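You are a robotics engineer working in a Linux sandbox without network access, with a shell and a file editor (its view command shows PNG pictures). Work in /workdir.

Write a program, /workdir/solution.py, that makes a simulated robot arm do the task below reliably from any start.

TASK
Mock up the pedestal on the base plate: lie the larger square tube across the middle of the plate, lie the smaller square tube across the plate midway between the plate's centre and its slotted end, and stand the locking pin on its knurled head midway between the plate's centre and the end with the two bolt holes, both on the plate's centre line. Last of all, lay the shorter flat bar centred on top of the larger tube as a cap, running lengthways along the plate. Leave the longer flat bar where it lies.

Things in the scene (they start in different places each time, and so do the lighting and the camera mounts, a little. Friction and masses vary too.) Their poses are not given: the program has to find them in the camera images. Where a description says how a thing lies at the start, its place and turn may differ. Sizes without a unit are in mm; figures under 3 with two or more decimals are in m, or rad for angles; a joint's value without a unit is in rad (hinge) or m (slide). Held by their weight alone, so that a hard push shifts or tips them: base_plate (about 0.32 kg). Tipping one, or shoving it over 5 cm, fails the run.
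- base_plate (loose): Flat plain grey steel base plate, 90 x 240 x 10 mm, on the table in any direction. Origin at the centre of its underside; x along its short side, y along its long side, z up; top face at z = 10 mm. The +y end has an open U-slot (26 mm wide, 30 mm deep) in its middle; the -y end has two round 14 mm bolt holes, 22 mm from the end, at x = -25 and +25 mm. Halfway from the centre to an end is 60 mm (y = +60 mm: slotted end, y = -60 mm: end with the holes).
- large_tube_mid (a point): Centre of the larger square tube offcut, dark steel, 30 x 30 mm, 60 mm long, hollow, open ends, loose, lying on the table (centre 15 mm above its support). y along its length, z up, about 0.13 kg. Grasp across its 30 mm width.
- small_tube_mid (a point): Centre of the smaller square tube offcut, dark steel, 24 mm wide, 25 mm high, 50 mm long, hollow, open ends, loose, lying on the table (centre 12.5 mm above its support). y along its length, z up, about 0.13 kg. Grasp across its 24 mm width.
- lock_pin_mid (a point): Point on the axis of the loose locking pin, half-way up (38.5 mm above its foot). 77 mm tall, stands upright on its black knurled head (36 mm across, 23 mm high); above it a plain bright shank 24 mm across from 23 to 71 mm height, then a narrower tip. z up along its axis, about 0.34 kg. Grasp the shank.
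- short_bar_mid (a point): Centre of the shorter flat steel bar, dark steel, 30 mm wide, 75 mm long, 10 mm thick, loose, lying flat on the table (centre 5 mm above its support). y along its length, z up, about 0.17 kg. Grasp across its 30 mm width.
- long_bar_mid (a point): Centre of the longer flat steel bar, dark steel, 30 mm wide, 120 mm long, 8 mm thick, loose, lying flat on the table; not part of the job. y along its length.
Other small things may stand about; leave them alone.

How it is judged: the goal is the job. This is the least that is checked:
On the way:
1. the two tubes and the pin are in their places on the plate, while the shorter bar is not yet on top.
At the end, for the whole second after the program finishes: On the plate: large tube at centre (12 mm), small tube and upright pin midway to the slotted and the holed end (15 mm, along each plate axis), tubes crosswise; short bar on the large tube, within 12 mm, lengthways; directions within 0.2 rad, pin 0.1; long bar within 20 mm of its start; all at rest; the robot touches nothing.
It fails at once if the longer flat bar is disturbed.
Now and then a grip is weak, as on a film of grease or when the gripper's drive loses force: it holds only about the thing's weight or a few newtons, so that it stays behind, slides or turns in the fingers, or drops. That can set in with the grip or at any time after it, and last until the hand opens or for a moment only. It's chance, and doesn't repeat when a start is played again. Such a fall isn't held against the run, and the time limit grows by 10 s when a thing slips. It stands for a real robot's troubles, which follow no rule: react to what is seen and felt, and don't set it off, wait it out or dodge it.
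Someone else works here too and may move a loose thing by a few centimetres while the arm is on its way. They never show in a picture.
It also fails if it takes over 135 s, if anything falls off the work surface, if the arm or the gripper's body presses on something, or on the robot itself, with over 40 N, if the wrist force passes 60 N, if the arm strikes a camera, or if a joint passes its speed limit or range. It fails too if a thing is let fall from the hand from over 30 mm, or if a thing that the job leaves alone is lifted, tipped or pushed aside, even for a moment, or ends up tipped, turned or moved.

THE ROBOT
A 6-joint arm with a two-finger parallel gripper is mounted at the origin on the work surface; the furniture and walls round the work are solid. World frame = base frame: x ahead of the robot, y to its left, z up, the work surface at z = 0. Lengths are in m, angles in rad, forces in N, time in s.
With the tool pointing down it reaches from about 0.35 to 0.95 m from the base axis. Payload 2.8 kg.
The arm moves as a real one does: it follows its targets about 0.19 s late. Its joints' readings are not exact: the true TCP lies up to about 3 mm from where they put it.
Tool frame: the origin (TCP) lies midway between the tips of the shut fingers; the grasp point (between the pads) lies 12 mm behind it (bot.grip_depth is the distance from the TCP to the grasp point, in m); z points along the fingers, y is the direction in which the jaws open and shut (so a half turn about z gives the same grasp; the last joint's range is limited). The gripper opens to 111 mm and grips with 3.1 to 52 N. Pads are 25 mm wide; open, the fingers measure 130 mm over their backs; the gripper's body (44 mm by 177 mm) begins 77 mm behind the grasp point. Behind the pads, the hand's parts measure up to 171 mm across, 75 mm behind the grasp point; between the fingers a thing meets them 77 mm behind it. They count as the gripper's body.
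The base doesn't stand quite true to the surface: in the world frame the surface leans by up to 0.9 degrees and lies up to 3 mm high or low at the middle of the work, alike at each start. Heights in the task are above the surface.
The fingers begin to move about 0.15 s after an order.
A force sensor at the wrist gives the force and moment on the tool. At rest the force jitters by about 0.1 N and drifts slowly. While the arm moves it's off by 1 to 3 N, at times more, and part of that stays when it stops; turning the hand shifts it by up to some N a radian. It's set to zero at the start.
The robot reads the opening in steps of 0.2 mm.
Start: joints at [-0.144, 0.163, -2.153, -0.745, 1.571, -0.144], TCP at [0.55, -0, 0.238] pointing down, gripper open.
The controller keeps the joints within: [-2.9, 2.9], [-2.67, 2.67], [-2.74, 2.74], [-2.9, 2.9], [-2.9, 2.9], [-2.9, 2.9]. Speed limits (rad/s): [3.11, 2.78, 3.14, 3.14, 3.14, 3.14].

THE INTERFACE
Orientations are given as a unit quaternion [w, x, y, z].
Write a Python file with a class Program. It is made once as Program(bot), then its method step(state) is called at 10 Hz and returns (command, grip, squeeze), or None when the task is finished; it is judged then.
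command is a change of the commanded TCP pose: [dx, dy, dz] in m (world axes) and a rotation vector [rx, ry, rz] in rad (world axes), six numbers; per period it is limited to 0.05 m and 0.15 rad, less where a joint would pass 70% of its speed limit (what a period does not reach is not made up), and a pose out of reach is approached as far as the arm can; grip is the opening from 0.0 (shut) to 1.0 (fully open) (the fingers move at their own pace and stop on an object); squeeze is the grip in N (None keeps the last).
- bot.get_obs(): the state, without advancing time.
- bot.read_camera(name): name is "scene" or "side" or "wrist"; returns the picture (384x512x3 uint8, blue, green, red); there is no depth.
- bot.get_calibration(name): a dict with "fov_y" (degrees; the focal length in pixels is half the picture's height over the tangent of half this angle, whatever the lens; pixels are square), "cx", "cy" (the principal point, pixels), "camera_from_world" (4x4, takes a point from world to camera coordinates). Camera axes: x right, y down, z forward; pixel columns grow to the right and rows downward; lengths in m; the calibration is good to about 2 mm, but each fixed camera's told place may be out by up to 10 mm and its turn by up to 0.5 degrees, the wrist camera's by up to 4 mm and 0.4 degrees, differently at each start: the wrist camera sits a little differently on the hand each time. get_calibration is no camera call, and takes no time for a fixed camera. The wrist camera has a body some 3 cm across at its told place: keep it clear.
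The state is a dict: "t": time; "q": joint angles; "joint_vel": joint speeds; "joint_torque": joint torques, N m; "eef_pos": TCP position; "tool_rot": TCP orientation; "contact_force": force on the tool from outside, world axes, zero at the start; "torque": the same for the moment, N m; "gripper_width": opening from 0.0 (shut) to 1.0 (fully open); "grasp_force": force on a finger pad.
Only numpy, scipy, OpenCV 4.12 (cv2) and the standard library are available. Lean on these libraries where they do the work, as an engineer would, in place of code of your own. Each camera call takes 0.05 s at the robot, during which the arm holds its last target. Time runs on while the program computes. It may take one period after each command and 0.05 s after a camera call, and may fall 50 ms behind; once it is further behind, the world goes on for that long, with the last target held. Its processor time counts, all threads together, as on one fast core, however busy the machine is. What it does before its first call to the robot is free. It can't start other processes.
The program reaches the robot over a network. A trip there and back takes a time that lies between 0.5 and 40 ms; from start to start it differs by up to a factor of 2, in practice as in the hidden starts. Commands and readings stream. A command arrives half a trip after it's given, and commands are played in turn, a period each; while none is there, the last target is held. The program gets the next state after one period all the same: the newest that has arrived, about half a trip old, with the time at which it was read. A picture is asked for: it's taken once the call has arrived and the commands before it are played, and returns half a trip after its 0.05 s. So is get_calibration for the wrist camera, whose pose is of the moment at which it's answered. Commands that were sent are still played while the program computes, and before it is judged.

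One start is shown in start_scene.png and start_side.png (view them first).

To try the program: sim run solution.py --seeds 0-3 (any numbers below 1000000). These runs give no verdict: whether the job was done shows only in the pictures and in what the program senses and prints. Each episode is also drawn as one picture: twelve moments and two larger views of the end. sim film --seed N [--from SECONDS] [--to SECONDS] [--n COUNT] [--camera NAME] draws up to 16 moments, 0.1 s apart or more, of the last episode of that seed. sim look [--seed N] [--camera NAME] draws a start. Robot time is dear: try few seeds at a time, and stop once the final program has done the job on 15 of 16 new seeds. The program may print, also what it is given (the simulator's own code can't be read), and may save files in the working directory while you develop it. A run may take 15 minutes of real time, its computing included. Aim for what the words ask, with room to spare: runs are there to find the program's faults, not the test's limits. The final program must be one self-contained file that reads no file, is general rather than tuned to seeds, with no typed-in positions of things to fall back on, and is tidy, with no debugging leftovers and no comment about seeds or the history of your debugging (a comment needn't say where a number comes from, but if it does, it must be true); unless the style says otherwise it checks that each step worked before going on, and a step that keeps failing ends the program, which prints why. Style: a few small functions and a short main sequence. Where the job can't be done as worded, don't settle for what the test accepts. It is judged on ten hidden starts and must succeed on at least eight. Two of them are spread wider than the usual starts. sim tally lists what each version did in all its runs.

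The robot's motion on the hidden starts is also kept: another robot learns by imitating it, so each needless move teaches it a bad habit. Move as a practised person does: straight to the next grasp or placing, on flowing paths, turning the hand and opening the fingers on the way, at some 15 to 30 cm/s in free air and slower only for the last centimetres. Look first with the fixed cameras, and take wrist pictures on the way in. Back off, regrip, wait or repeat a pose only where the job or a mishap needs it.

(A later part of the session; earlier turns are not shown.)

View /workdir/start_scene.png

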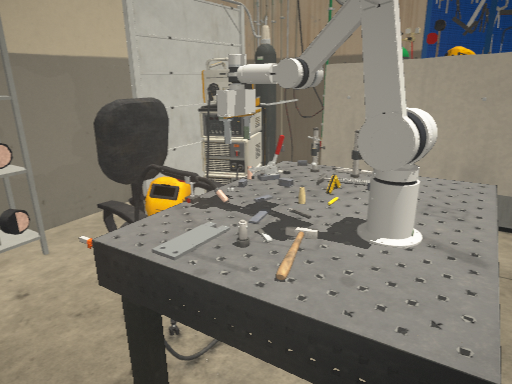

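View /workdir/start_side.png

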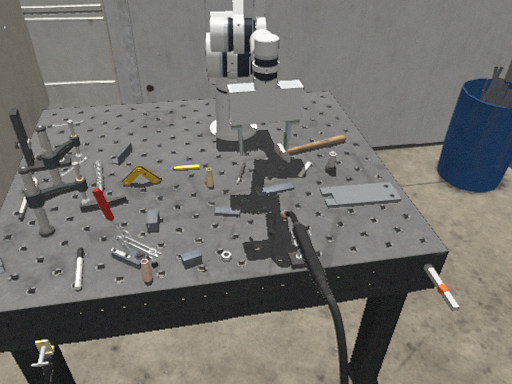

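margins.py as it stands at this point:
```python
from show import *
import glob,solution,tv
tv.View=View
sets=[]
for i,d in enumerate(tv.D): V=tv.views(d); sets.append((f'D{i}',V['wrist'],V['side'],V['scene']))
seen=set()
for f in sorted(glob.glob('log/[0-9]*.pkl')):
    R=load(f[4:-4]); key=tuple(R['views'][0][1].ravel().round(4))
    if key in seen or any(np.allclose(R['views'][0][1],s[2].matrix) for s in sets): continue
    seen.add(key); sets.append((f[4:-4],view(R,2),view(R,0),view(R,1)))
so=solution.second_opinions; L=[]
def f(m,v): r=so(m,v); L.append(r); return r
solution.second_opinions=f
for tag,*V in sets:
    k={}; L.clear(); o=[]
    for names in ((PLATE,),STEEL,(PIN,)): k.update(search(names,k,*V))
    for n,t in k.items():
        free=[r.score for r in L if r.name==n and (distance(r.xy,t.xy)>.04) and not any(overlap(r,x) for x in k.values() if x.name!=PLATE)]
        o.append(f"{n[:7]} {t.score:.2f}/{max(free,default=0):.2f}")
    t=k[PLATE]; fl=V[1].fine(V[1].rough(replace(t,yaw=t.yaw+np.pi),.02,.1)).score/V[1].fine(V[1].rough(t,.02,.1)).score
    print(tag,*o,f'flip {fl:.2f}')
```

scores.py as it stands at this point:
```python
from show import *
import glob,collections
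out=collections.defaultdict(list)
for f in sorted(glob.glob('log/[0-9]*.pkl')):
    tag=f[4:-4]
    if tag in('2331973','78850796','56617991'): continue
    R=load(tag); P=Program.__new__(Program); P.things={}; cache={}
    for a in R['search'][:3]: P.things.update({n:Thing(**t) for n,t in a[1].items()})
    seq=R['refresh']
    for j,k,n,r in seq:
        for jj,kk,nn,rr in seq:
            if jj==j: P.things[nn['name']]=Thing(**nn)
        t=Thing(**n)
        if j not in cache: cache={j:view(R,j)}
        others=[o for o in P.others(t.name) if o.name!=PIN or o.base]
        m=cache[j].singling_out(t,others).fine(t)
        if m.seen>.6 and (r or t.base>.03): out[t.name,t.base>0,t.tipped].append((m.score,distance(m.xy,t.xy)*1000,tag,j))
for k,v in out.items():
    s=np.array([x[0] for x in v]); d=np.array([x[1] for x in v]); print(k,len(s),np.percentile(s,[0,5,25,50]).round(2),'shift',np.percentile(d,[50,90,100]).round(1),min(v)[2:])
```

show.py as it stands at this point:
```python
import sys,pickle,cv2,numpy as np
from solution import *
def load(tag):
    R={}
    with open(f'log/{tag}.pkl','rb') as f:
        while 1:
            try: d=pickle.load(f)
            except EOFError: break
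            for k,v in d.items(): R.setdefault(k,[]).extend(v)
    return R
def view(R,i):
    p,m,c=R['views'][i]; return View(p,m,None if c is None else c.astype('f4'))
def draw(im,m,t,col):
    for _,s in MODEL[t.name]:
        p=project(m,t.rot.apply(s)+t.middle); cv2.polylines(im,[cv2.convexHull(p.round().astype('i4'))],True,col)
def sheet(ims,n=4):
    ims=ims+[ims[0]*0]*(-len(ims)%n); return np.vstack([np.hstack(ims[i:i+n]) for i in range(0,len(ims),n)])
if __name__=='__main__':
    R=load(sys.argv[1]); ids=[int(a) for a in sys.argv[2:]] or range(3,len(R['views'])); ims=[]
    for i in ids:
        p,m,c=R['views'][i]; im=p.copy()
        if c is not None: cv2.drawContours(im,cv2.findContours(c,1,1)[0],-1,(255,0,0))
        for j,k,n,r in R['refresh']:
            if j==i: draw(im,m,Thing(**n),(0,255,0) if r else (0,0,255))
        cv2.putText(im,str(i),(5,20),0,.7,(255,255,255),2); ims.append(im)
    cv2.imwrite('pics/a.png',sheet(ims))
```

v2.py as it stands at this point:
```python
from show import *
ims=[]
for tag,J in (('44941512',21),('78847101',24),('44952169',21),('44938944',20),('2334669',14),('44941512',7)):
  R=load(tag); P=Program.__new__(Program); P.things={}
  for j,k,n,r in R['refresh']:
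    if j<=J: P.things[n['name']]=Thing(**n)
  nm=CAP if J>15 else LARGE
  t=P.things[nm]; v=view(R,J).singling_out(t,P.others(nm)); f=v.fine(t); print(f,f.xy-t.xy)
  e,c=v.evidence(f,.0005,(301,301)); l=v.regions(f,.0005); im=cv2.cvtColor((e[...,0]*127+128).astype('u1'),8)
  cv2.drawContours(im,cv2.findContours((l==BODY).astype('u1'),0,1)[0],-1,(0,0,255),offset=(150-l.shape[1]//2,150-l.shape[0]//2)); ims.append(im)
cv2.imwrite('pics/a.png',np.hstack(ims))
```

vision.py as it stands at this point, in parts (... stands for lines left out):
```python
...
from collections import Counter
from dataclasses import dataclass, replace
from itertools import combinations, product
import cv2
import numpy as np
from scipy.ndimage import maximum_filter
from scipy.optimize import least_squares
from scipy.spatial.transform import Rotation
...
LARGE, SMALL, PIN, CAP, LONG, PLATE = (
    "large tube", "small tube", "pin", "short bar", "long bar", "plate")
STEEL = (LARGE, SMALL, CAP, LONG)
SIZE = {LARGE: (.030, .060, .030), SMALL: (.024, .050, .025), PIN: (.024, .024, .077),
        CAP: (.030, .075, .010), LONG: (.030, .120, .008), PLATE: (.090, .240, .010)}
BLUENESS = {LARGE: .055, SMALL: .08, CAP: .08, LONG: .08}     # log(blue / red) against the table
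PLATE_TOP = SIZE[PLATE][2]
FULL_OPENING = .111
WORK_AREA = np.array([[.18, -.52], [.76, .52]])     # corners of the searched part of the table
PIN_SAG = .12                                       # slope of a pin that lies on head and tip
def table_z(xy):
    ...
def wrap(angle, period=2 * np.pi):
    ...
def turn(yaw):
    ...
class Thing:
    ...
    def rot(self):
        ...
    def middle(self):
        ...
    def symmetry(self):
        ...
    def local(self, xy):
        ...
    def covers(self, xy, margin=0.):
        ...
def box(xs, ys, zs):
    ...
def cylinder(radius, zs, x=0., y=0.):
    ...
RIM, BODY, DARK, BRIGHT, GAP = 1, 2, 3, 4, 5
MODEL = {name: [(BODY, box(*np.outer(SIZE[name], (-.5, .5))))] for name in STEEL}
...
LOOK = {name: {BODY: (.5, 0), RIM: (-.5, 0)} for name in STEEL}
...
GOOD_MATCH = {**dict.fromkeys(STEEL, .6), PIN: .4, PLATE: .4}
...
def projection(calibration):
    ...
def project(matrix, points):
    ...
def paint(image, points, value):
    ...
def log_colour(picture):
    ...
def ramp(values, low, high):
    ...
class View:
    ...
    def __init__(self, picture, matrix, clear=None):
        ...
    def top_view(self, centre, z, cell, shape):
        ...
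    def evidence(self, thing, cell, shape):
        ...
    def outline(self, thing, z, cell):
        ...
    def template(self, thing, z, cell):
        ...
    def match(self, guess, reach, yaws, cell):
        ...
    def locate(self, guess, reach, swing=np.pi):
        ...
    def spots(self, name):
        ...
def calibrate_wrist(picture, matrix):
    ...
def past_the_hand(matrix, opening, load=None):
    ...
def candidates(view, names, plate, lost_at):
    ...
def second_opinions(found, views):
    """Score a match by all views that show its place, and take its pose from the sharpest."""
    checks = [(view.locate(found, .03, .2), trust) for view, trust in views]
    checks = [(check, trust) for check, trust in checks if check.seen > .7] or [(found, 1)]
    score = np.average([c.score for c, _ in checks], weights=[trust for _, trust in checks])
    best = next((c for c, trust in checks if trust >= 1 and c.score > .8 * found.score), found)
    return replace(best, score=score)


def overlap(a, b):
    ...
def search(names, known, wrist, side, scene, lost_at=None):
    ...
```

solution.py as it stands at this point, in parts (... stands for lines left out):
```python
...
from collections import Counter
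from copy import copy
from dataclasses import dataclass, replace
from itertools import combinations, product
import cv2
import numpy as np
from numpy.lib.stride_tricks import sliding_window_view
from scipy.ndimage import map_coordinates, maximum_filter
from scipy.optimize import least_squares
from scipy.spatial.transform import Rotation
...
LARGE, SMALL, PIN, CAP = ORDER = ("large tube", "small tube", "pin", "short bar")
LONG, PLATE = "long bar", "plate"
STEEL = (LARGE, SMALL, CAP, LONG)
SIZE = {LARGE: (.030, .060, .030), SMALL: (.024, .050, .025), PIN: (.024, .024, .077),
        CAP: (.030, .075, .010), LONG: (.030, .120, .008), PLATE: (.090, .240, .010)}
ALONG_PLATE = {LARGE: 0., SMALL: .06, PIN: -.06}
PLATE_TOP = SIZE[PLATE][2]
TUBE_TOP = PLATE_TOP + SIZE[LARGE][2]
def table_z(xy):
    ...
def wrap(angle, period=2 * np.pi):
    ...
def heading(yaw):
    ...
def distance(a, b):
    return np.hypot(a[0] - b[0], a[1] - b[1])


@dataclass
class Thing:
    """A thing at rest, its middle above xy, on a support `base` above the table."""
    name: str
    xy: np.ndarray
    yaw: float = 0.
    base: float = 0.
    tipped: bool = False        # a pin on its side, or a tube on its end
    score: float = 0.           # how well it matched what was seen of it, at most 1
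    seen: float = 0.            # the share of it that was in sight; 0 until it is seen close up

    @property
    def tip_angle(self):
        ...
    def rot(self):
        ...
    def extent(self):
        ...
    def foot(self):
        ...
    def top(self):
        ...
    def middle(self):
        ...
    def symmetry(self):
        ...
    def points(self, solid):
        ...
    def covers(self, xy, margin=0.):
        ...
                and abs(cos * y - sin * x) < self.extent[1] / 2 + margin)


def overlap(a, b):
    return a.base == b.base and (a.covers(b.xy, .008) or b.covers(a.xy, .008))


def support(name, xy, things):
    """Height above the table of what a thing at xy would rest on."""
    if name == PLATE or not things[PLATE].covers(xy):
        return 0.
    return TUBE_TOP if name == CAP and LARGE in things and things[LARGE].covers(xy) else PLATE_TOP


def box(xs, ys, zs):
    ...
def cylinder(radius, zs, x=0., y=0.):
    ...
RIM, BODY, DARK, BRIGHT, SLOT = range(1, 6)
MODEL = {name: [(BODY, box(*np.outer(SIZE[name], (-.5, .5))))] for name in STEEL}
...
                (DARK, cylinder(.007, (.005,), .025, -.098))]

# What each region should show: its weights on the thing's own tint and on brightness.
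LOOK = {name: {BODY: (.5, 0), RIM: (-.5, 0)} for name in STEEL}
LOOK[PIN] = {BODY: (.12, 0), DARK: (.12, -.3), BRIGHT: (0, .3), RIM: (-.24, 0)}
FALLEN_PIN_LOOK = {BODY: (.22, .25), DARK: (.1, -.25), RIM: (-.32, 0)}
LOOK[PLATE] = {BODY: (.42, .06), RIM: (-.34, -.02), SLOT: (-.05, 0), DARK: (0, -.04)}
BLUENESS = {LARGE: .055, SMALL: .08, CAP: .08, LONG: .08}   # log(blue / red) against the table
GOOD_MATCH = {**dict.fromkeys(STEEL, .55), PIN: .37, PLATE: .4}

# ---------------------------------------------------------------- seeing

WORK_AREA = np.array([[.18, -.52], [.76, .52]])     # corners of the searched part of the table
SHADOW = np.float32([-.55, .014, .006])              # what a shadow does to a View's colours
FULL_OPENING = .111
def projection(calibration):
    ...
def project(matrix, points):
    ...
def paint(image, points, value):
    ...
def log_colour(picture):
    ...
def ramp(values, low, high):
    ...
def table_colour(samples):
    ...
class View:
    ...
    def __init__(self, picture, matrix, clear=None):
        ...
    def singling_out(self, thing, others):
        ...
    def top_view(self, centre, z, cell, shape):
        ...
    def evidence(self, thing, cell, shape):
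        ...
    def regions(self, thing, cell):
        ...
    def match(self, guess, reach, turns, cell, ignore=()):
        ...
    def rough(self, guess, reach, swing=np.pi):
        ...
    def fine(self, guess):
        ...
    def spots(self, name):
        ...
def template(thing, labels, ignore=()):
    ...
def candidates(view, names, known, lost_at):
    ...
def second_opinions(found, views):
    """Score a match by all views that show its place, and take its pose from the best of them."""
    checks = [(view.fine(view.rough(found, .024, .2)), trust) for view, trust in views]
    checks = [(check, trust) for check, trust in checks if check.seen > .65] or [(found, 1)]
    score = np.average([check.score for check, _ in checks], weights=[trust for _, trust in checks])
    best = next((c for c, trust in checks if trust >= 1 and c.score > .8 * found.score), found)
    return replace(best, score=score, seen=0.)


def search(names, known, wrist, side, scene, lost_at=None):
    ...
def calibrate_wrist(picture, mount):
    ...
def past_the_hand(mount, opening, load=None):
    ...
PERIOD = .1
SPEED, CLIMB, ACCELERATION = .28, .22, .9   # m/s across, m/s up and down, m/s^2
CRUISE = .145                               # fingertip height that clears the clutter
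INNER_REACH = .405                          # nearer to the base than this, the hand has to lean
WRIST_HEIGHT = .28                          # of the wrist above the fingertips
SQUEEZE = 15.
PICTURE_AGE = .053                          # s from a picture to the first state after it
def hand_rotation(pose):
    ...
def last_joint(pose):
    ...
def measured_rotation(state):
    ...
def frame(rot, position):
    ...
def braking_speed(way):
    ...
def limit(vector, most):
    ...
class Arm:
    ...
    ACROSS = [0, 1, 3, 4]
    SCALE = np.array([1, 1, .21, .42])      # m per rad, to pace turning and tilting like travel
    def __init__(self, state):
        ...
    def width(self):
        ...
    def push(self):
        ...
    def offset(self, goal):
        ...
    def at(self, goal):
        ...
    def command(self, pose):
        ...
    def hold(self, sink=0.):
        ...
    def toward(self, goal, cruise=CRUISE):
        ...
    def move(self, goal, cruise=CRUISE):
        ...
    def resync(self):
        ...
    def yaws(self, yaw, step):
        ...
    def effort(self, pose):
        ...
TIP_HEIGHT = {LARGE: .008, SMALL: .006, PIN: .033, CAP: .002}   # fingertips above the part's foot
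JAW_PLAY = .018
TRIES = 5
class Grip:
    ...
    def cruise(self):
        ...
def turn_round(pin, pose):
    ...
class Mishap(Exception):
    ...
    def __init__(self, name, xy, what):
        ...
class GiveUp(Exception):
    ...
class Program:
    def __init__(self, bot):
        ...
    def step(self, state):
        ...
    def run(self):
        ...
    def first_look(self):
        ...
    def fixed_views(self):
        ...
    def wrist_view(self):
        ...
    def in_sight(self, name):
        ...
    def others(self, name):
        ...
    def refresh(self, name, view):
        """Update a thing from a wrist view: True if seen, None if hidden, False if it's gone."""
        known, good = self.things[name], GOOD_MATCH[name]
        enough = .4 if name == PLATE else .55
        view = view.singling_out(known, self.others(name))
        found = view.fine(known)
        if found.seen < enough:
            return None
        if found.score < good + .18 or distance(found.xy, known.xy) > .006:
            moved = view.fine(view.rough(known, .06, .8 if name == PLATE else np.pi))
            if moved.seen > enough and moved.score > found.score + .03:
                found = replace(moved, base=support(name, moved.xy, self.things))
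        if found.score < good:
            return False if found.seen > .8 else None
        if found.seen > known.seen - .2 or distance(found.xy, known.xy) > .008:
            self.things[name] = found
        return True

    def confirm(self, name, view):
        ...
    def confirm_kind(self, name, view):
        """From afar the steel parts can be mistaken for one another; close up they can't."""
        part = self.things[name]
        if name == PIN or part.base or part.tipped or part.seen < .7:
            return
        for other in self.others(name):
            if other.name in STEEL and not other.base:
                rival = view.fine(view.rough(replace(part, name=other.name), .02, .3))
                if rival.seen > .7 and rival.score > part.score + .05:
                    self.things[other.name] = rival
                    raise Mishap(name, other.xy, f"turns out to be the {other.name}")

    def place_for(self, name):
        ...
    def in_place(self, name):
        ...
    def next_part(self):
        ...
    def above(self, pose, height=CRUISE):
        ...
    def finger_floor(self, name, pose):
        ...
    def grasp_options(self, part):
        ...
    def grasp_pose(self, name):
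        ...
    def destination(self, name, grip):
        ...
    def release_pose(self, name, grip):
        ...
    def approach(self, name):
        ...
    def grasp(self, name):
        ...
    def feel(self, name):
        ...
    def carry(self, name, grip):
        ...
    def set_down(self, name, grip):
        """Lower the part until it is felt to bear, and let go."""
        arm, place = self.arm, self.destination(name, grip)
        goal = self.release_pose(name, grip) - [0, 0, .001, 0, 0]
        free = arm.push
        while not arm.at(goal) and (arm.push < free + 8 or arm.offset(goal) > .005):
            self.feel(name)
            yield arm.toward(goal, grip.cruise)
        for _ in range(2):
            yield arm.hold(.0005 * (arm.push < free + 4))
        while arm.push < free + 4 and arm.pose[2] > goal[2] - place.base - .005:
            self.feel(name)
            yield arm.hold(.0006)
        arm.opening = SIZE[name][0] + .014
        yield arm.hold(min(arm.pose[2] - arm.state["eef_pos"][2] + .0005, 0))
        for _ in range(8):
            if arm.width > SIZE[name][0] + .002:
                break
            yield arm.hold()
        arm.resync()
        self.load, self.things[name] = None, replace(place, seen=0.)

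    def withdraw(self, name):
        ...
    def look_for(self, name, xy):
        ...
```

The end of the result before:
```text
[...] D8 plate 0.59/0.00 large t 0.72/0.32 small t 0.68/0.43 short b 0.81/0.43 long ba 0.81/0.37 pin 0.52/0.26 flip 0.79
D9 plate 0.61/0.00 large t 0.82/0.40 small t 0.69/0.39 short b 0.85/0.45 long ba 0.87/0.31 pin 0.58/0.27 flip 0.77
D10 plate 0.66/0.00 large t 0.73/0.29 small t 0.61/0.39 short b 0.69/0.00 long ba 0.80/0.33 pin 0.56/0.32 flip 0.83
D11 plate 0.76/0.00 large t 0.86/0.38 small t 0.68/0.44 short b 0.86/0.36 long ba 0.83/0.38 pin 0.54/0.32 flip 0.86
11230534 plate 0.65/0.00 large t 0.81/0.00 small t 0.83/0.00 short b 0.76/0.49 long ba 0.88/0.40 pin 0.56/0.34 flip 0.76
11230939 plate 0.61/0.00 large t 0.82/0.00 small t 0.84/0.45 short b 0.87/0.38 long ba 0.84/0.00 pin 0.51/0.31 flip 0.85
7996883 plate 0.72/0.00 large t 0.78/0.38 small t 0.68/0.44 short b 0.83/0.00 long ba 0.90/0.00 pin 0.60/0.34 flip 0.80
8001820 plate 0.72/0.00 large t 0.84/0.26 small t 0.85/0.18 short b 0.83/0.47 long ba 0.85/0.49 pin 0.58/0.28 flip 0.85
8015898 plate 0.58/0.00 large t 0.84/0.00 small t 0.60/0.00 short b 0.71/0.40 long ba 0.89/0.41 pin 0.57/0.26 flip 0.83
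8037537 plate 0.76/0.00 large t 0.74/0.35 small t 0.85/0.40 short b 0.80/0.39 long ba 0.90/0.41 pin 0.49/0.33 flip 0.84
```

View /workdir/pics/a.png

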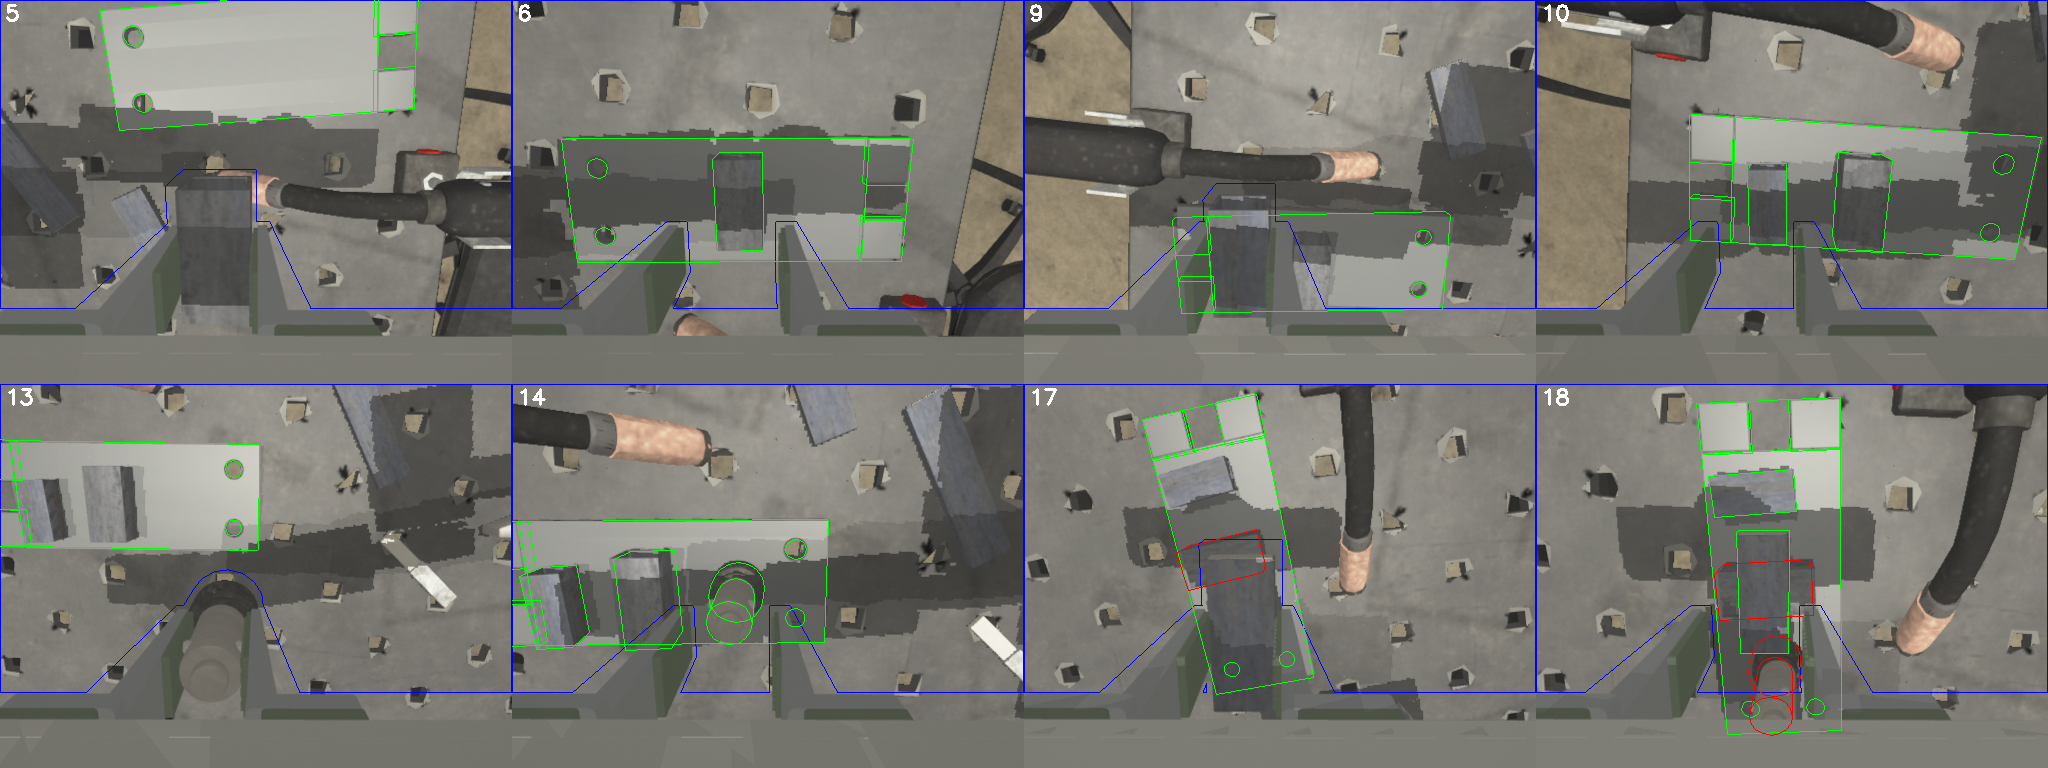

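```bash
cd /workdir; python3 - <<'E'
s=open('solution.py').read()
def rep(a,b):
    global s
    assert a in s,a
    s=s.replace(a,b)
rep('''        if found.seen > known.seen - .2 or distance(found.xy, known.xy) > .008:
            self.things[name] = found
''','''        self.things[name] = fuse(known, found)
''')
rep('''def support(''','''def fuse(known, found):
    """Average a new sighting with earlier ones by how much each showed, unless the thing moved."""
    weight, turn = found.seen ** 4, wrap(found.yaw - known.yaw, known.symmetry or np.pi)
    if distance(found.xy, known.xy) > .012 or abs(turn) > .12:
        return replace(found, weight=weight)
    total = weight + known.weight / 2
    return replace(found, xy=known.xy + (found.xy - known.xy) * weight / total,
                   yaw=known.yaw + turn * weight / total, weight=total)


def support(''')
rep('''# the share of it that was in sight; 0 until it is seen close up
''','''# the share of it that was in sight
    weight: float = 0.          # of the close-up sightings that this pose rests on
''')
rep("replace(best, score=score, seen=0.)","replace(best, score=score)")
rep("replace(place, seen=0.)","replace(place, weight=0.)")
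rep("if name == PIN or part.base or part.tipped or part.seen < .7:","if name == PIN or part.base or part.tipped or part.weight < .25:")
rep("SMALL: .08,","SMALL: .065,")
open('solution.py','w').write(s)
E
python3 margins.py | cut -c1-140; python3 scores.py | grep small
sed -i 's/DROP={PIN:1}/DROP={LARGE:3,SMALL:2,CAP:2}/' inject.txt; python3 mkdev.py inject.txt; sim run dev.py --seeds 18-19 > out.txt; grep -v -E "^ +[0-9.]+ v[0-9]+ (True|None) (KEPT )?plate|search \[2," out.txt | cut -c1-150
cat > inject2.txt <<'E'

_Q=Program
class Program(_Q):
    """Test only: put each part down off its place the first time."""
    def release_pose(s,name,grip):
        s.__dict__.setdefault('first',{}); p=super().release_pose(name,grip)
        if s.first.setdefault(name,grip) is grip: p[:2]+=.016*heading(s.things[PLATE].yaw)
        return p
E
python3 mkdev.py inject2.txt; sim run dev.py --seeds 20 > out2.txt; grep -v -E "^ +[0-9.]+ v[0-9]+ (True|None) (KEPT )?plate|search \[2," out2.txt | cut -c1-150
```

```text
D0 plate 0.67/0.00 large t 0.76/0.00 small t 0.78/0.00 short b 0.83/0.41 long ba 0.89/0.42 pin 0.51/0.29 flip 0.78
D1 plate 0.72/0.00 large t 0.88/0.00 small t 0.80/0.44 short b 0.84/0.41 long ba 0.76/0.45 pin 0.51/0.28 flip 0.84
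D2 plate 0.70/0.00 large t 0.85/0.00 small t 0.77/0.00 short b 0.70/0.30 long ba 0.90/0.41 pin 0.63/0.29 flip 0.83
D3 plate 0.72/0.00 large t 0.82/0.00 small t 0.79/0.00 short b 0.84/0.29 long ba 0.73/0.43 pin 0.64/0.34 flip 0.86
D4 plate 0.70/0.00 large t 0.85/0.26 small t 0.70/0.27 short b 0.84/0.38 long ba 0.86/0.49 pin 0.59/0.30 flip 0.83
D5 plate 0.71/0.00 large t 0.85/0.35 small t 0.76/0.47 short b 0.76/0.00 long ba 0.84/0.44 pin 0.64/0.31 flip 0.79
D6 plate 0.74/0.00 large t 0.82/0.40 small t 0.83/0.00 short b 0.82/0.46 long ba 0.86/0.41 pin 0.60/0.34 flip 0.86
D7 plate 0.64/0.00 large t 0.87/0.41 small t 0.62/0.47 short b 0.81/0.44 long ba 0.89/0.39 pin 0.61/0.27 flip 0.84
D8 plate 0.59/0.00 large t 0.72/0.32 small t 0.71/0.45 short b 0.81/0.43 long ba 0.81/0.37 pin 0.52/0.26 flip 0.79
D9 plate 0.61/0.00 large t 0.82/0.40 small t 0.75/0.39 short b 0.85/0.45 long ba 0.87/0.31 pin 0.58/0.27 flip 0.77
D10 plate 0.66/0.00 large t 0.73/0.29 small t 0.71/0.00 short b 0.69/0.00 long ba 0.80/0.33 pin 0.56/0.32 flip 0.83
D11 plate 0.76/0.00 large t 0.86/0.38 small t 0.71/0.46 short b 0.86/0.36 long ba 0.83/0.38 pin 0.54/0.32 flip 0.86
11230534 plate 0.65/0.00 large t 0.81/0.00 small t 0.85/0.00 short b 0.76/0.49 long ba 0.88/0.40 pin 0.56/0.34 flip 0.76
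11230939 plate 0.61/0.00 large t 0.82/0.00 small t 0.83/0.46 short b 0.87/0.38 long ba 0.84/0.00 pin 0.51/0.31 flip 0.85
7996883 plate 0.72/0.00 large t 0.78/0.38 small t 0.70/0.46 short b 0.83/0.00 long ba 0.90/0.00 pin 0.60/0.34 flip 0.80
8001820 plate 0.72/0.00 large t 0.84/0.26 small t 0.85/0.22 short b 0.83/0.47 long ba 0.85/0.49 pin 0.58/0.28 flip 0.85
8015898 plate 0.58/0.00 large t 0.84/0.00 small t 0.65/0.00 short b 0.71/0.40 long ba 0.89/0.41 pin 0.57/0.26 flip 0.83
8037537 plate 0.76/0.00 large t 0.74/0.35 small t 0.86/0.41 short b 0.80/0.39 long ba 0.90/0.41 pin 0.49/0.33 flip 0.84
('small tube', False, False) 32 [0.84 0.87 0.92 0.93] shift [0.  1.  1.4] ('78847101', 7)
('small tube', True, False) 34 [0.65 0.71 0.77 0.82] shift [0. 0. 1.] ('2334669', 18)
seed 18: ran (52.83 s, 1.72 s of it while the program computed)
  peaks (forces smoothed over 0.04 s; joint_speed as a share of its limit): {'wrist_N': 13.07, 'joint_speed': 0.43}; upsets: ['large_tube was moved 35
  printed:
    log 28142855
     3.0 v3 True large tube [496. 308.] yaw 0.84 base 0.00 s0.74/0.99 d39  36ms
     3.4 v4 True large tube [496.6 308.6] yaw 0.83 base 0.00 s0.72/0.90 d1  32ms
    INJECT drop large tube
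    At 6.0 s the large tube has slipped from the fingers.
    search [6, 7, 8] 0.34s large tube [574. 274.] yaw 1.43 base 0.01 s0.72/1.00
     7.4 v9 True large tube [573. 274.] yaw 1.41 base 0.01 s0.70/1.00 d1 err [-34.1  18.8] -0.68 36ms
     8.1 v10 True large tube [573.7 274. ] yaw 1.39 base 0.01 s0.74/1.00 d1 err [-33.5  18.8] -0.70 4ms
     12.8 v12 True large tube [607.1 253.2] yaw -1.05 base 0.01 s0.66/1.00 d2 err [ 0.  -1.2] 0.00 40ms
     14.1 v13 True small tube [ 513. -131.] yaw -1.08 base 0.00 s0.92/1.00 d2  12ms
     14.8 v14 True small tube [ 513.7 -129.7] yaw -1.13 base 0.00 s0.86/1.00 d1  12ms
    INJECT drop small tube
    At 17.5 s the small tube has slipped from the fingers.
    search [15, 16, 17] 0.19s small tube [502. -13.] yaw -0.52 base 0.00 s0.73/1.00
     19.3 v18 True small tube [504. -25.] yaw -0.50 base 0.00 s0.75/0.84 d12  24ms
     19.9 v19 True small tube [504.8 -25. ] yaw -0.48 base 0.00 s0.75/1.00 d1  8ms
    At 21.5 s the small tube has slipped from the fingers.
    search [20, 21, 22] 0.21s small tube [507. -26.] yaw -0.50 base 0.00 s0.72/1.00
     23.1 v23 True small tube [507. -26.] yaw -0.48 base 0.00 s0.75/1.00 d0  12ms
     28.3 v25 True small tube [639.8 202.7] yaw -1.04 base 0.01 s0.56/0.98 d2 err [3. 0.] 0.02 44ms
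     28.3 v25 True large tube [606.7 253.2] yaw -1.07 base 0.01 s0.79/0.75 d0 err [-0.6 -1.8] -0.01 20ms
     30.2 v26 True pin [ 511. -241.] yaw 0.00 base 0.00 s0.57/0.84 d1  4ms
     36.2 v28 True pin [578.8 307.2] yaw -1.06 base 0.01 s0.57/1.00 d1 err [1.  0.6] 0.00 4ms
     36.2 v28 True large tube [606.7 253.9] yaw -1.07 base 0.01 s0.64/1.00 d1 err [-0.6 -0.4] -0.01 20ms
     36.2 v28 True small tube [639.8 202. ] yaw -1.04 base 0.01 s0.73/1.00 d1 err [ 3. -0.] 0.02 8ms
     38.1 v29 True short bar [ 517. -312.] yaw 1.41 base 0.00 s0.90/1.00 d11  20ms
     39.0 v30 True short bar [ 519.  -309.3] yaw 1.41 base 0.00 s0.90/1.00 d3  8ms
    INJECT drop short bar
    At 41.7 s the short bar has slipped from the fingers.
    search [31, 32, 33] 0.13s short bar [ 537. -234.] yaw 1.24 base 0.00 s0.84/1.00
     43.1 v34 True short bar [ 537. -234.] yaw 1.24 base 0.00 s0.91/1.00 d0  12ms
     44.0 v35 True short bar [ 538.3 -234.7] yaw 1.21 base 0.00 s0.91/1.00 d1  4ms
     47.5 v36 None KEPT large tube [606.7 253.9] yaw -1.07 base 0.01 s0.64/1.00 d0 err [-0.6 -0.4] -0.01 4ms
     49.7 v37 True short bar [608.7 254.9] yaw -2.65 base 0.04 s0.73/0.84 d2 err [2. 1.] -0.02 8ms
     49.7 v37 None KEPT large tube [606.7 253.9] yaw -1.07 base 0.01 s0.64/1.00 d0 err [-0.6 -0.9] -0.01 8ms
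     49.7 v37 False KEPT small tube [639.8 202. ] yaw -1.04 base 0.01 s0.73/1.00 d0 err [ 3.  -0.5] 0.02 24ms
    At 49.7 s the small tube is not where it should be.
    search [38, 39, 40] 0.24s small tube [642. 206.] yaw -1.04 base 0.01 s0.64/1.00
    The pedestal is built.
seed 19: ran (53.82 s, 1.93 s of it while the program computed)
  peaks (forces smoothed over 0.04 s; joint_speed as a share of its limit): {'wrist_N': 11.44, 'joint_speed': 0.36}
  printed:
    log 28143295
     1.1 v3 True large tube [517. -48.] yaw 1.28 base 0.00 s0.94/1.00 d0  12ms
     2.0 v4 True large tube [516.3 -48. ] yaw 1.25 base 0.00 s0.89/1.00 d1  16ms
    INJECT drop large tube
    At 4.8 s the large tube has slipped from the fingers.
    search [5, 6, 7] 0.28s large tube [549. 190.] yaw -1.50 base 0.00 s0.80/1.00
     6.3 v8 True large tube [549. 190.] yaw -1.50 base 0.00 s0.81/1.00 d0  8ms
     6.8 v9 True large tube [549. 190.] yaw -1.50 base 0.00 s0.80/1.00 d0  12ms
     11.5 v11 True large tube [562.  338.1] yaw -1.20 base 0.01 s0.74/0.99 d0 err [1.1 3.4] 0.01 8ms
     13.6 v12 True small tube [ 461. -222.] yaw 0.33 base 0.00 s0.92/1.00 d1  8ms
     14.4 v13 True small tube [ 462.9 -220.7] yaw 0.31 base 0.00 s0.92/0.98 d2  4ms
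    INJECT drop small tube
    At 17.0 s the small tube has slipped from the fingers.
    search [14, 15, 16] 0.37s small tube [ 495. -180.] yaw 0.50 base 0.00 s0.90/1.00
     18.8 v17 True small tube [ 493. -181.] yaw 0.52 base 0.00 s0.92/1.00 d2  8ms
     19.6 v18 True small tube [ 495.  -179.7] yaw 0.51 base 0.00 s0.95/1.00 d2  8ms
     25.7 v20 True small tube [581.7 279.6] yaw -1.23 base 0.01 s0.77/0.97 d1 err [0.4 1.1] -0.02 4ms
     25.7 v20 True large tube [561.6 338.6] yaw -1.20 base 0.01 s0.75/0.77 d1 err [1.3 3.8] 0.01 8ms
     26.6 v21 True pin [355. 336.] yaw 0.00 base 0.00 s0.52/0.93 d14  8ms
    At 28.4 s the pin has slipped from the fingers.
    search [22, 23, 24] 1.00s pin [355. 335.] yaw 0.00 base 0.00 s0.53/1.00
     30.2 v25 True pin [355. 334.] yaw 0.00 base 0.00 s0.52/1.00 d1  4ms
     35.0 v27 True pin [541.6 388.8] yaw -1.21 base 0.01 s0.55/0.99 d1 err [ 0.2 -0.4] 0.00 4ms
     35.0 v27 True large tube [562.2 337.2] yaw -1.20 base 0.01 s0.87/0.95 d1 err [-0.2  4.3] 0.01 8ms
     35.0 v27 True small tube [583.1 276.8] yaw -1.21 base 0.01 s0.91/1.00 d3 err [-0.4  0. ] -0.00 4ms
     37.2 v28 True short bar [ 437. -304.] yaw -1.54 base 0.00 s0.89/1.00 d2  12ms
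     38.0 v29 True short bar [ 437.7 -302. ] yaw -1.52 base 0.00 s0.87/1.00 d2  8ms
    At 39.5 s the short bar has slipped from the fingers.
    search [30, 31, 32] 0.13s short bar [ 438. -302.] yaw -1.56 base 0.00 s0.79/1.00
     41.1 v33 True short bar [ 439. -302.] yaw -1.54 base 0.00 s0.88/1.00 d1  4ms
    INJECT drop short bar
    At 43.7 s the short bar has slipped from the fingers.
    search [34, 35, 36] 0.20s short bar [ 439. -211.] yaw -1.60 base 0.00 s0.83/1.00
     45.3 v37 True short bar [ 440. -212.] yaw -1.58 base 0.00 s0.90/1.00 d1  12ms
     46.1 v38 True short bar [ 440.  -211.3] yaw -1.61 base 0.00 s0.89/1.00 d1  8ms
     50.1 v39 None KEPT large tube [562.2 337.2] yaw -1.20 base 0.01 s0.87/0.95 d0 err [-0.2  4.3] 0.01 12ms
     52.2 v40 True short bar [563.2 338.2] yaw -2.80 base 0.04 s0.80/0.81 d1 err [1. 1.] -0.02 8ms
     52.2 v40 None KEPT large tube [562.2 337.2] yaw -1.20 base 0.01 s0.87/0.95 d0 err [-0.2  3.8] 0.01 8ms
     52.2 v40 True small tube [584.3 278.6] yaw -1.21 base 0.01 s0.89/1.00 d2 err [0.8 1.4] -0.00 4ms
     52.2 v40 None KEPT pin [541.6 388.8] yaw -1.21 base 0.01 s0.55/0.99 d0 err [ 0.2 -0.8] 0.00 4ms
    The pedestal is built.
seed 18 drawn, picture: /workdir/pics/film_39_18.png
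seed 19 drawn, picture: /workdir/pics/film_39_19.png
2 run
seed 20: ran (53.53 s, 1.83 s of it while the program computed)
  peaks (forces smoothed over 0.04 s; joint_speed as a share of its limit): {'wrist_N': 14.48, 'joint_speed': 0.42}; upsets: ['large_tube was moved 26
  printed:
    log 36515435
     2.6 v3 True large tube [359. 361.] yaw -0.35 base 0.00 s0.93/0.99 d45  32ms
     3.5 v4 True large tube [359.7 361.7] yaw -0.33 base 0.00 s0.93/1.00 d1  8ms
    At 5.0 s the large tube has slipped from the fingers.
    search [5, 6, 7] 0.22s large tube [362. 361.] yaw -0.35 base 0.00 s0.89/1.00
     6.7 v8 True large tube [362. 361.] yaw -0.37 base 0.00 s0.93/1.00 d0  12ms
     11.9 v10 True large tube [505.5 228. ] yaw -1.44 base 0.01 s0.82/1.00 d2 err [ 2.8 -1.8] -0.01 8ms
     14.2 v11 True small tube [ 622. -196.] yaw -0.04 base 0.00 s0.94/0.99 d1  4ms
     19.9 v13 True small tube [498.  167.7] yaw -1.46 base 0.01 s0.72/0.98 d13 err [-13.   -4.2] -0.02 24ms
     19.9 v13 True large tube [505.5 228. ] yaw -1.43 base 0.01 s0.84/0.92 d0 err [ 2.8 -3.3] 0.01 8ms
     20.2 v14 True small tube [496.6 168.4] yaw -1.44 base 0.01 s0.81/1.00 d2 err [-14.4  -3.5] -0.01 4ms
     20.8 v15 True small tube [497.2 168.4] yaw -1.44 base 0.01 s0.79/1.00 d1 err [-13.8  -3.5] -0.01 8ms
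     24.7 v17 True small tube [513.  170.9] yaw -1.46 base 0.01 s0.78/0.98 d2 err [ 2.  -1.7] -0.02 8ms
     24.7 v17 True large tube [505.5 228. ] yaw -1.42 base 0.01 s0.85/0.75 d0 err [ 2.8 -4. ] 0.02 4ms
     26.1 v18 True pin [ 518. -298.] yaw 0.00 base 0.00 s0.67/1.00 d17  12ms
     26.6 v19 True pin [ 518.6 -298.6] yaw 0.00 base 0.00 s0.56/0.89 d1  4ms
     33.0 v21 True pin [481.9 291.7] yaw -1.44 base 0.01 s0.52/1.00 d13 err [-12.4  -1.9] -0.01 8ms
     33.0 v21 True large tube [506.2 228.7] yaw -1.42 base 0.01 s0.82/1.00 d1 err [ 3.5 -5.5] 0.01 8ms
     33.0 v21 True small tube [513.  171.6] yaw -1.44 base 0.01 s0.80/1.00 d1 err [ 1.8 -3.2] -0.01 4ms
     33.2 v22 True pin [481.3 292.4] yaw -1.44 base 0.01 s0.63/1.00 d1 err [-13.1  -1.2] -0.01 4ms
     33.6 v23 True pin [481.3 292.4] yaw -1.44 base 0.01 s0.63/1.00 d0 err [-13.1  -1.2] -0.01 0ms
     37.2 v25 True pin [495.2 293.1] yaw -1.43 base 0.01 s0.59/1.00 d1 err [0.7 0.9] 0.01 4ms
     37.2 v25 True large tube [505.6 228.7] yaw -1.42 base 0.01 s0.86/1.00 d1 err [ 2.9 -4.1] 0.02 12ms
     37.2 v25 True small tube [513. 171.] yaw -1.44 base 0.01 s0.81/1.00 d1 err [ 2.  -2.3] -0.01 8ms
     38.6 v26 True short bar [538. -51.] yaw 0.50 base 0.00 s0.90/1.00 d2  12ms
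     39.4 v27 True short bar [538.  -51.6] yaw 0.53 base 0.00 s0.92/0.98 d1  8ms
     42.1 v28 None KEPT large tube [505.6 228.7] yaw -1.42 base 0.01 s0.86/1.00 d0 err [ 2.9 -4.1] 0.02 8ms
     44.3 v29 True short bar [492.6 226.7] yaw -3.00 base 0.04 s0.69/0.81 d13 err [-13.  -2.] -0.01 20ms
     44.3 v29 None KEPT large tube [505.6 228.7] yaw -1.42 base 0.01 s0.86/1.00 d0 err [-2.1 20.9] 0.01 8ms
     44.3 v29 True small tube [513.4 172.4] yaw -1.44 base 0.01 s0.75/0.94 d1 err [-3.1 24. ] -0.02 4ms
     44.3 v29 None KEPT pin [495.2 293.1] yaw -1.43 base 0.01 s0.59/1.00 d0 err [-3.7 26. ] -0.00 4ms
     45.4 v30 None KEPT large tube [505.6 228.7] yaw -1.42 base 0.01 s0.86/1.00 d0 err [-2.1 20.9] 0.01 12ms
     46.1 v31 None KEPT large tube [505.6 228.7] yaw -1.42 base 0.01 s0.86/1.00 d0 err [-2.1 20.9] 0.01 12ms
     49.9 v33 None KEPT large tube [502.9 220.6] yaw -1.43 base 0.01 s0.00/0.00 d0 err [ 1.4 -8.4] 0.00 4ms
    At 49.9 s the large tube can't be seen where it was put.
    search [34, 35, 36] 0.22s 
    search [37, 38, 39] 0.18s 
    Giving up: can't find the large tube any more.
seed 20 drawn, picture: /workdir/pics/film_40_20.png
1 run
```

```bash
cd /workdir; grep plate out2.txt | tail -12 | cut -c1-120; python3 show.py 36515435 25 28 29 33; cp pics/a.png pics/b.png;  python3 show.py 28142855 3 12 25 37; python3 -c "
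import cv2,numpy as np;cv2.imwrite('pics/a.png',np.vstack([cv2.imread('pics/b.png'),cv2.imread('pics/a.png')]))"; cat > v2.py <<'E'
from show import *
ims=[]
for tag,j in (('36515435',29),('28142855',3),('28142855',25),('28142855',37)):
    R=load(tag); v=view(R,j); p,m,c=R['views'][j]
    g=lambda x:cv2.applyColorMap(np.clip(x,0,255).astype('u1'),cv2.COLORMAP_TURBO)
    ims.append(np.vstack([g((v.colour[...,1]+v.colour[...,2])*1600+40)[:320],g((v.colour[...,1]-v.colour[...,2])*2000+40)[:320]]))
cv2.imwrite('pics/a.png',np.vstack([cv2.imread('pics/a.png'),np.hstack(ims)]))
E
python3 v2.py
```

View /workdir/pics/a.png

```text
     22.0 v16 None KEPT plate [502.7 231.3] yaw -3.00 base 0.00 s0.57/0.65 d0  20ms
     24.7 v17 True plate [502.7 232. ] yaw -3.00 base 0.00 s0.55/0.64 d1  44ms
     30.3 v20 True plate [502.7 234.2] yaw -3.01 base 0.00 s0.55/0.82 d2  48ms
     33.0 v21 True plate [502.7 234.2] yaw -3.00 base 0.00 s0.49/0.77 d0  52ms
     34.8 v24 True plate [502.7 233.7] yaw -3.00 base 0.00 s0.59/0.51 d1  24ms
     37.2 v25 True plate [502.7 232.8] yaw -3.00 base 0.00 s0.52/0.72 d1  64ms
     42.1 v28 None KEPT plate [502.7 232.8] yaw -3.00 base 0.00 s0.52/0.72 d0  20ms
     44.3 v29 True plate [507.7 207.8] yaw -2.99 base 0.00 s0.60/0.46 d25  36ms
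     47.6 v32 True plate [502.9 220.6] yaw -3.00 base 0.00 s0.51/0.46 d14  40ms
     49.9 v33 True plate [501.5 229. ] yaw -3.00 base 0.00 s0.52/0.63 d9  44ms
     50.6 v34 True plate [502.7 231.3] yaw -3.00 base 0.00 s0.55/0.69 d3  36ms
     51.8 v37 True plate [502.7 231.3] yaw -3.00 base 0.00 s0.55/0.79 d0  40ms
```

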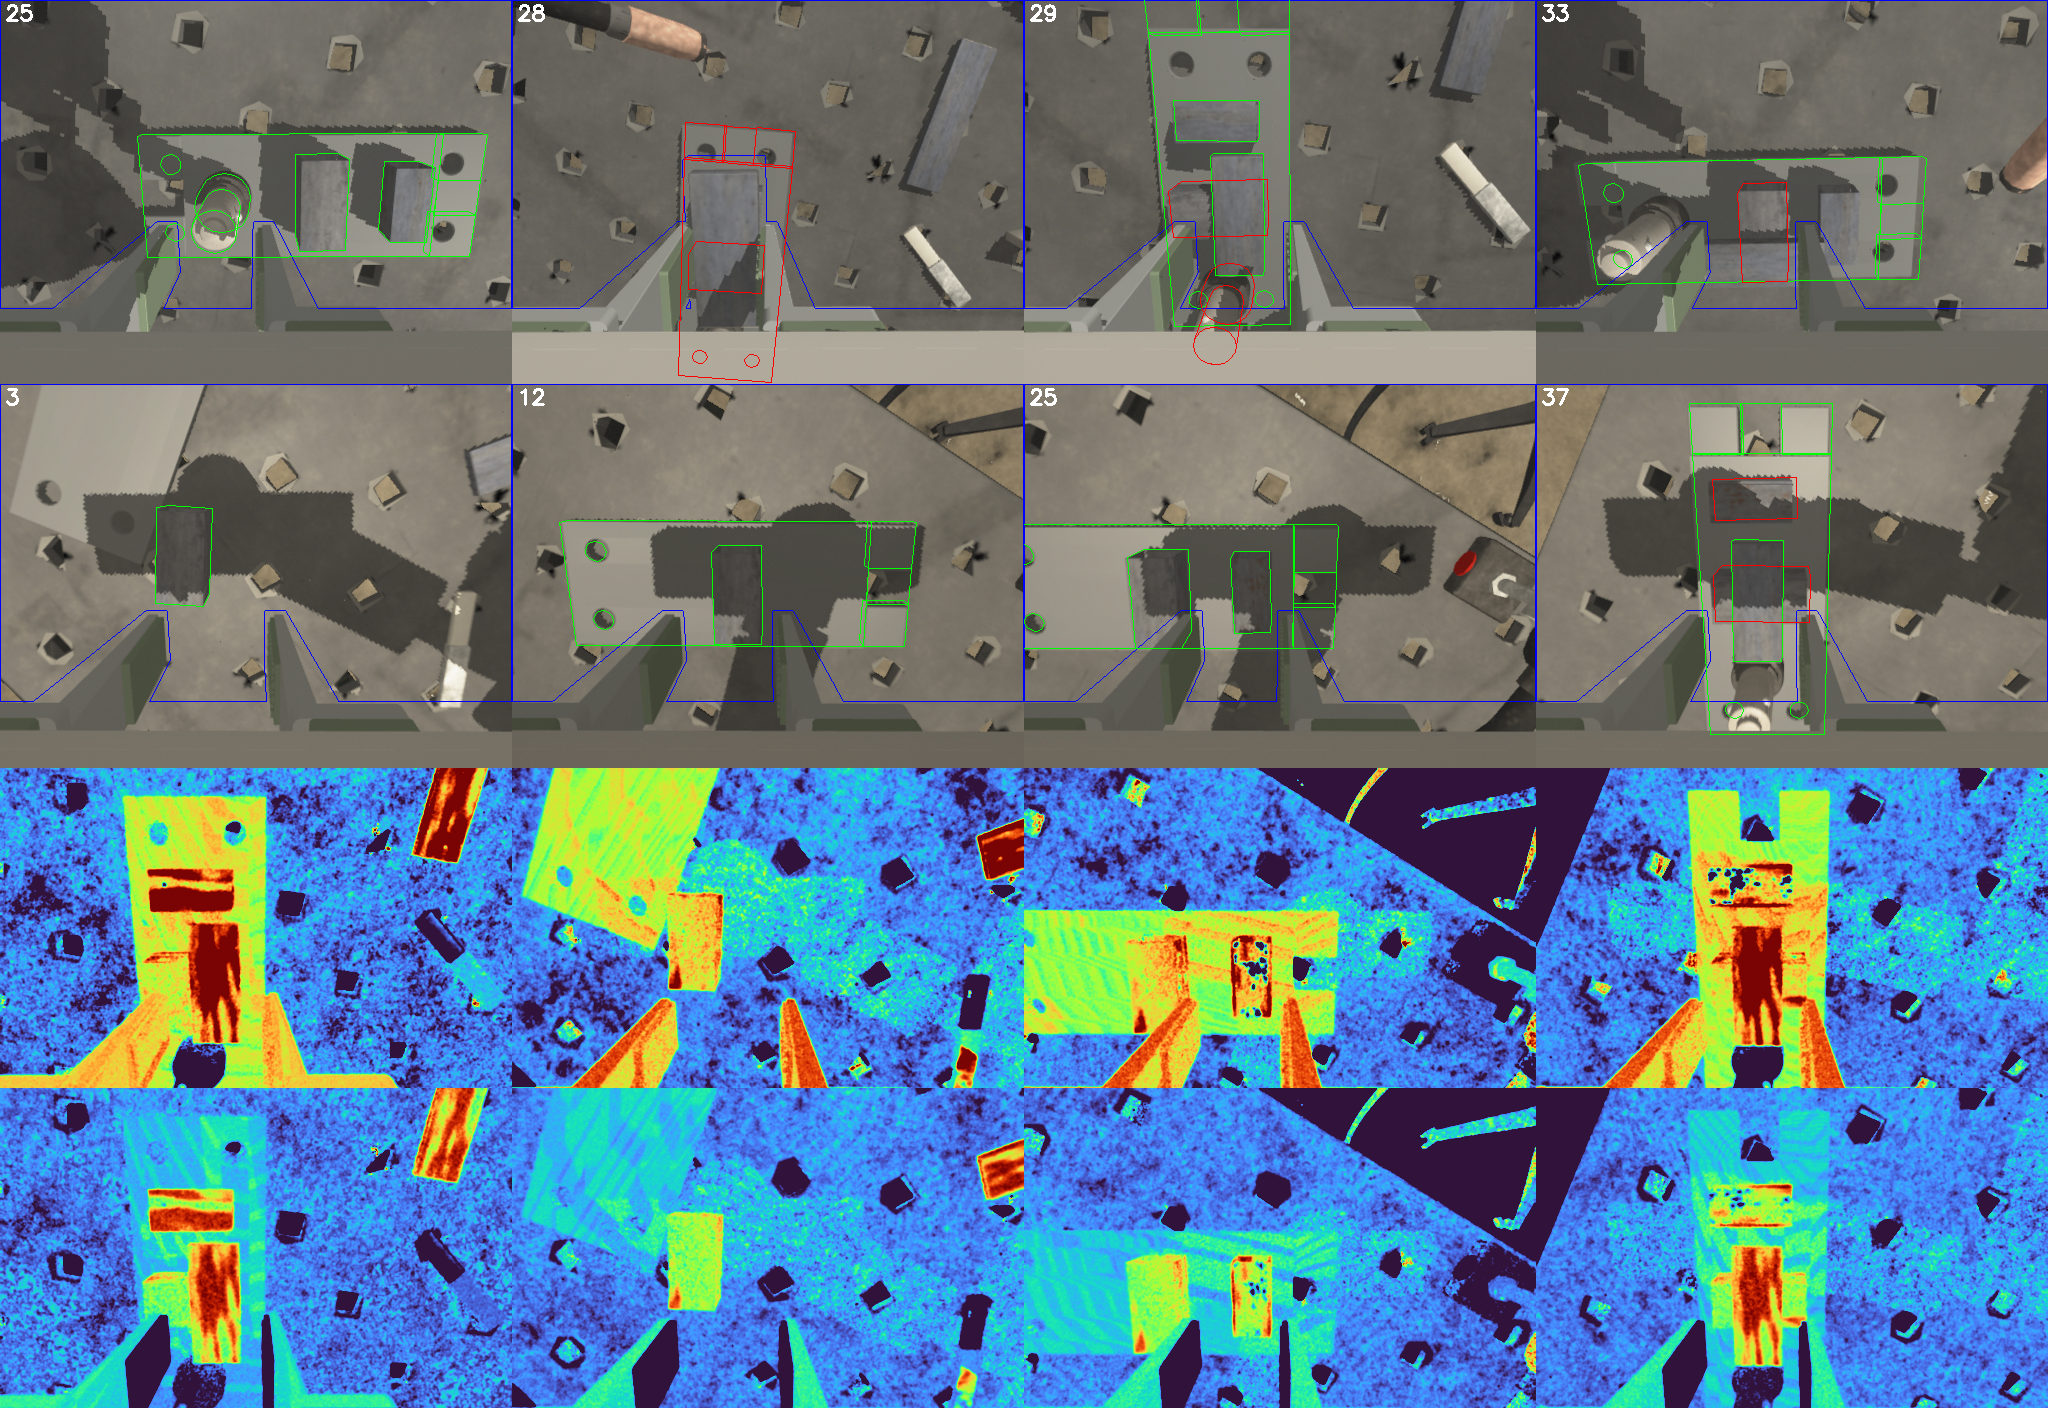

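```bash
cd /workdir; grep -m3 plate out2.txt| cut -c1-120; cat > v2.py <<'E'
from show import *
R=load('36515435'); t=Thing(PLATE,np.array([.503,.232]),-3.0); ims=[]
for j in (0,1,2,9):
    v=view(R,j)
    print(j,[(round(a.score,2),round(v.fine(a).score,2),round(a.seen,2)) for f in (0,np.pi) for a in [v.rough(replace(t,yaw=t.yaw+f),.03,.2)]])
    e,c=v.evidence(t,.001,(200,320)); col,_=v.top_view(t.xy,.005,.001,(200,320))
    ims.append(np.vstack([e[...,0]*127+128,np.clip(col[...,0]*200+128,0,255)]).astype('u1'))
cv2.imwrite('pics/a.png',np.hstack(ims))
E
python3 v2.py
```

View /workdir/pics/a.png

```text
    search [2, 0, 1] 0.11s plate [505. 206.] yaw -2.99 base 0.00 s0.46/0.63
     5.7 v5 True plate [505.  218.8] yaw -3.00 base 0.00 s0.59/0.63 d13  36ms
     9.3 v9 True plate [503.5 229. ] yaw -3.01 base 0.00 s0.62/0.96 d10  36ms
0 [(np.float32(0.44), np.float32(0.46), np.float32(1.0)), (np.float32(0.47), np.float32(0.5), np.float32(1.0))]
1 [(np.float32(0.47), np.float32(0.46), np.float32(1.0)), (np.float32(0.47), np.float32(0.43), np.float32(1.0))]
2 [(np.float32(0.65), np.float32(0.67), np.float32(0.63)), (np.float32(0.71), np.float32(0.78), np.float32(0.53))]
9 [(np.float32(0.59), np.float32(0.62), np.float32(0.95)), (np.float32(0.73), np.float32(0.79), np.float32(0.95))]
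```

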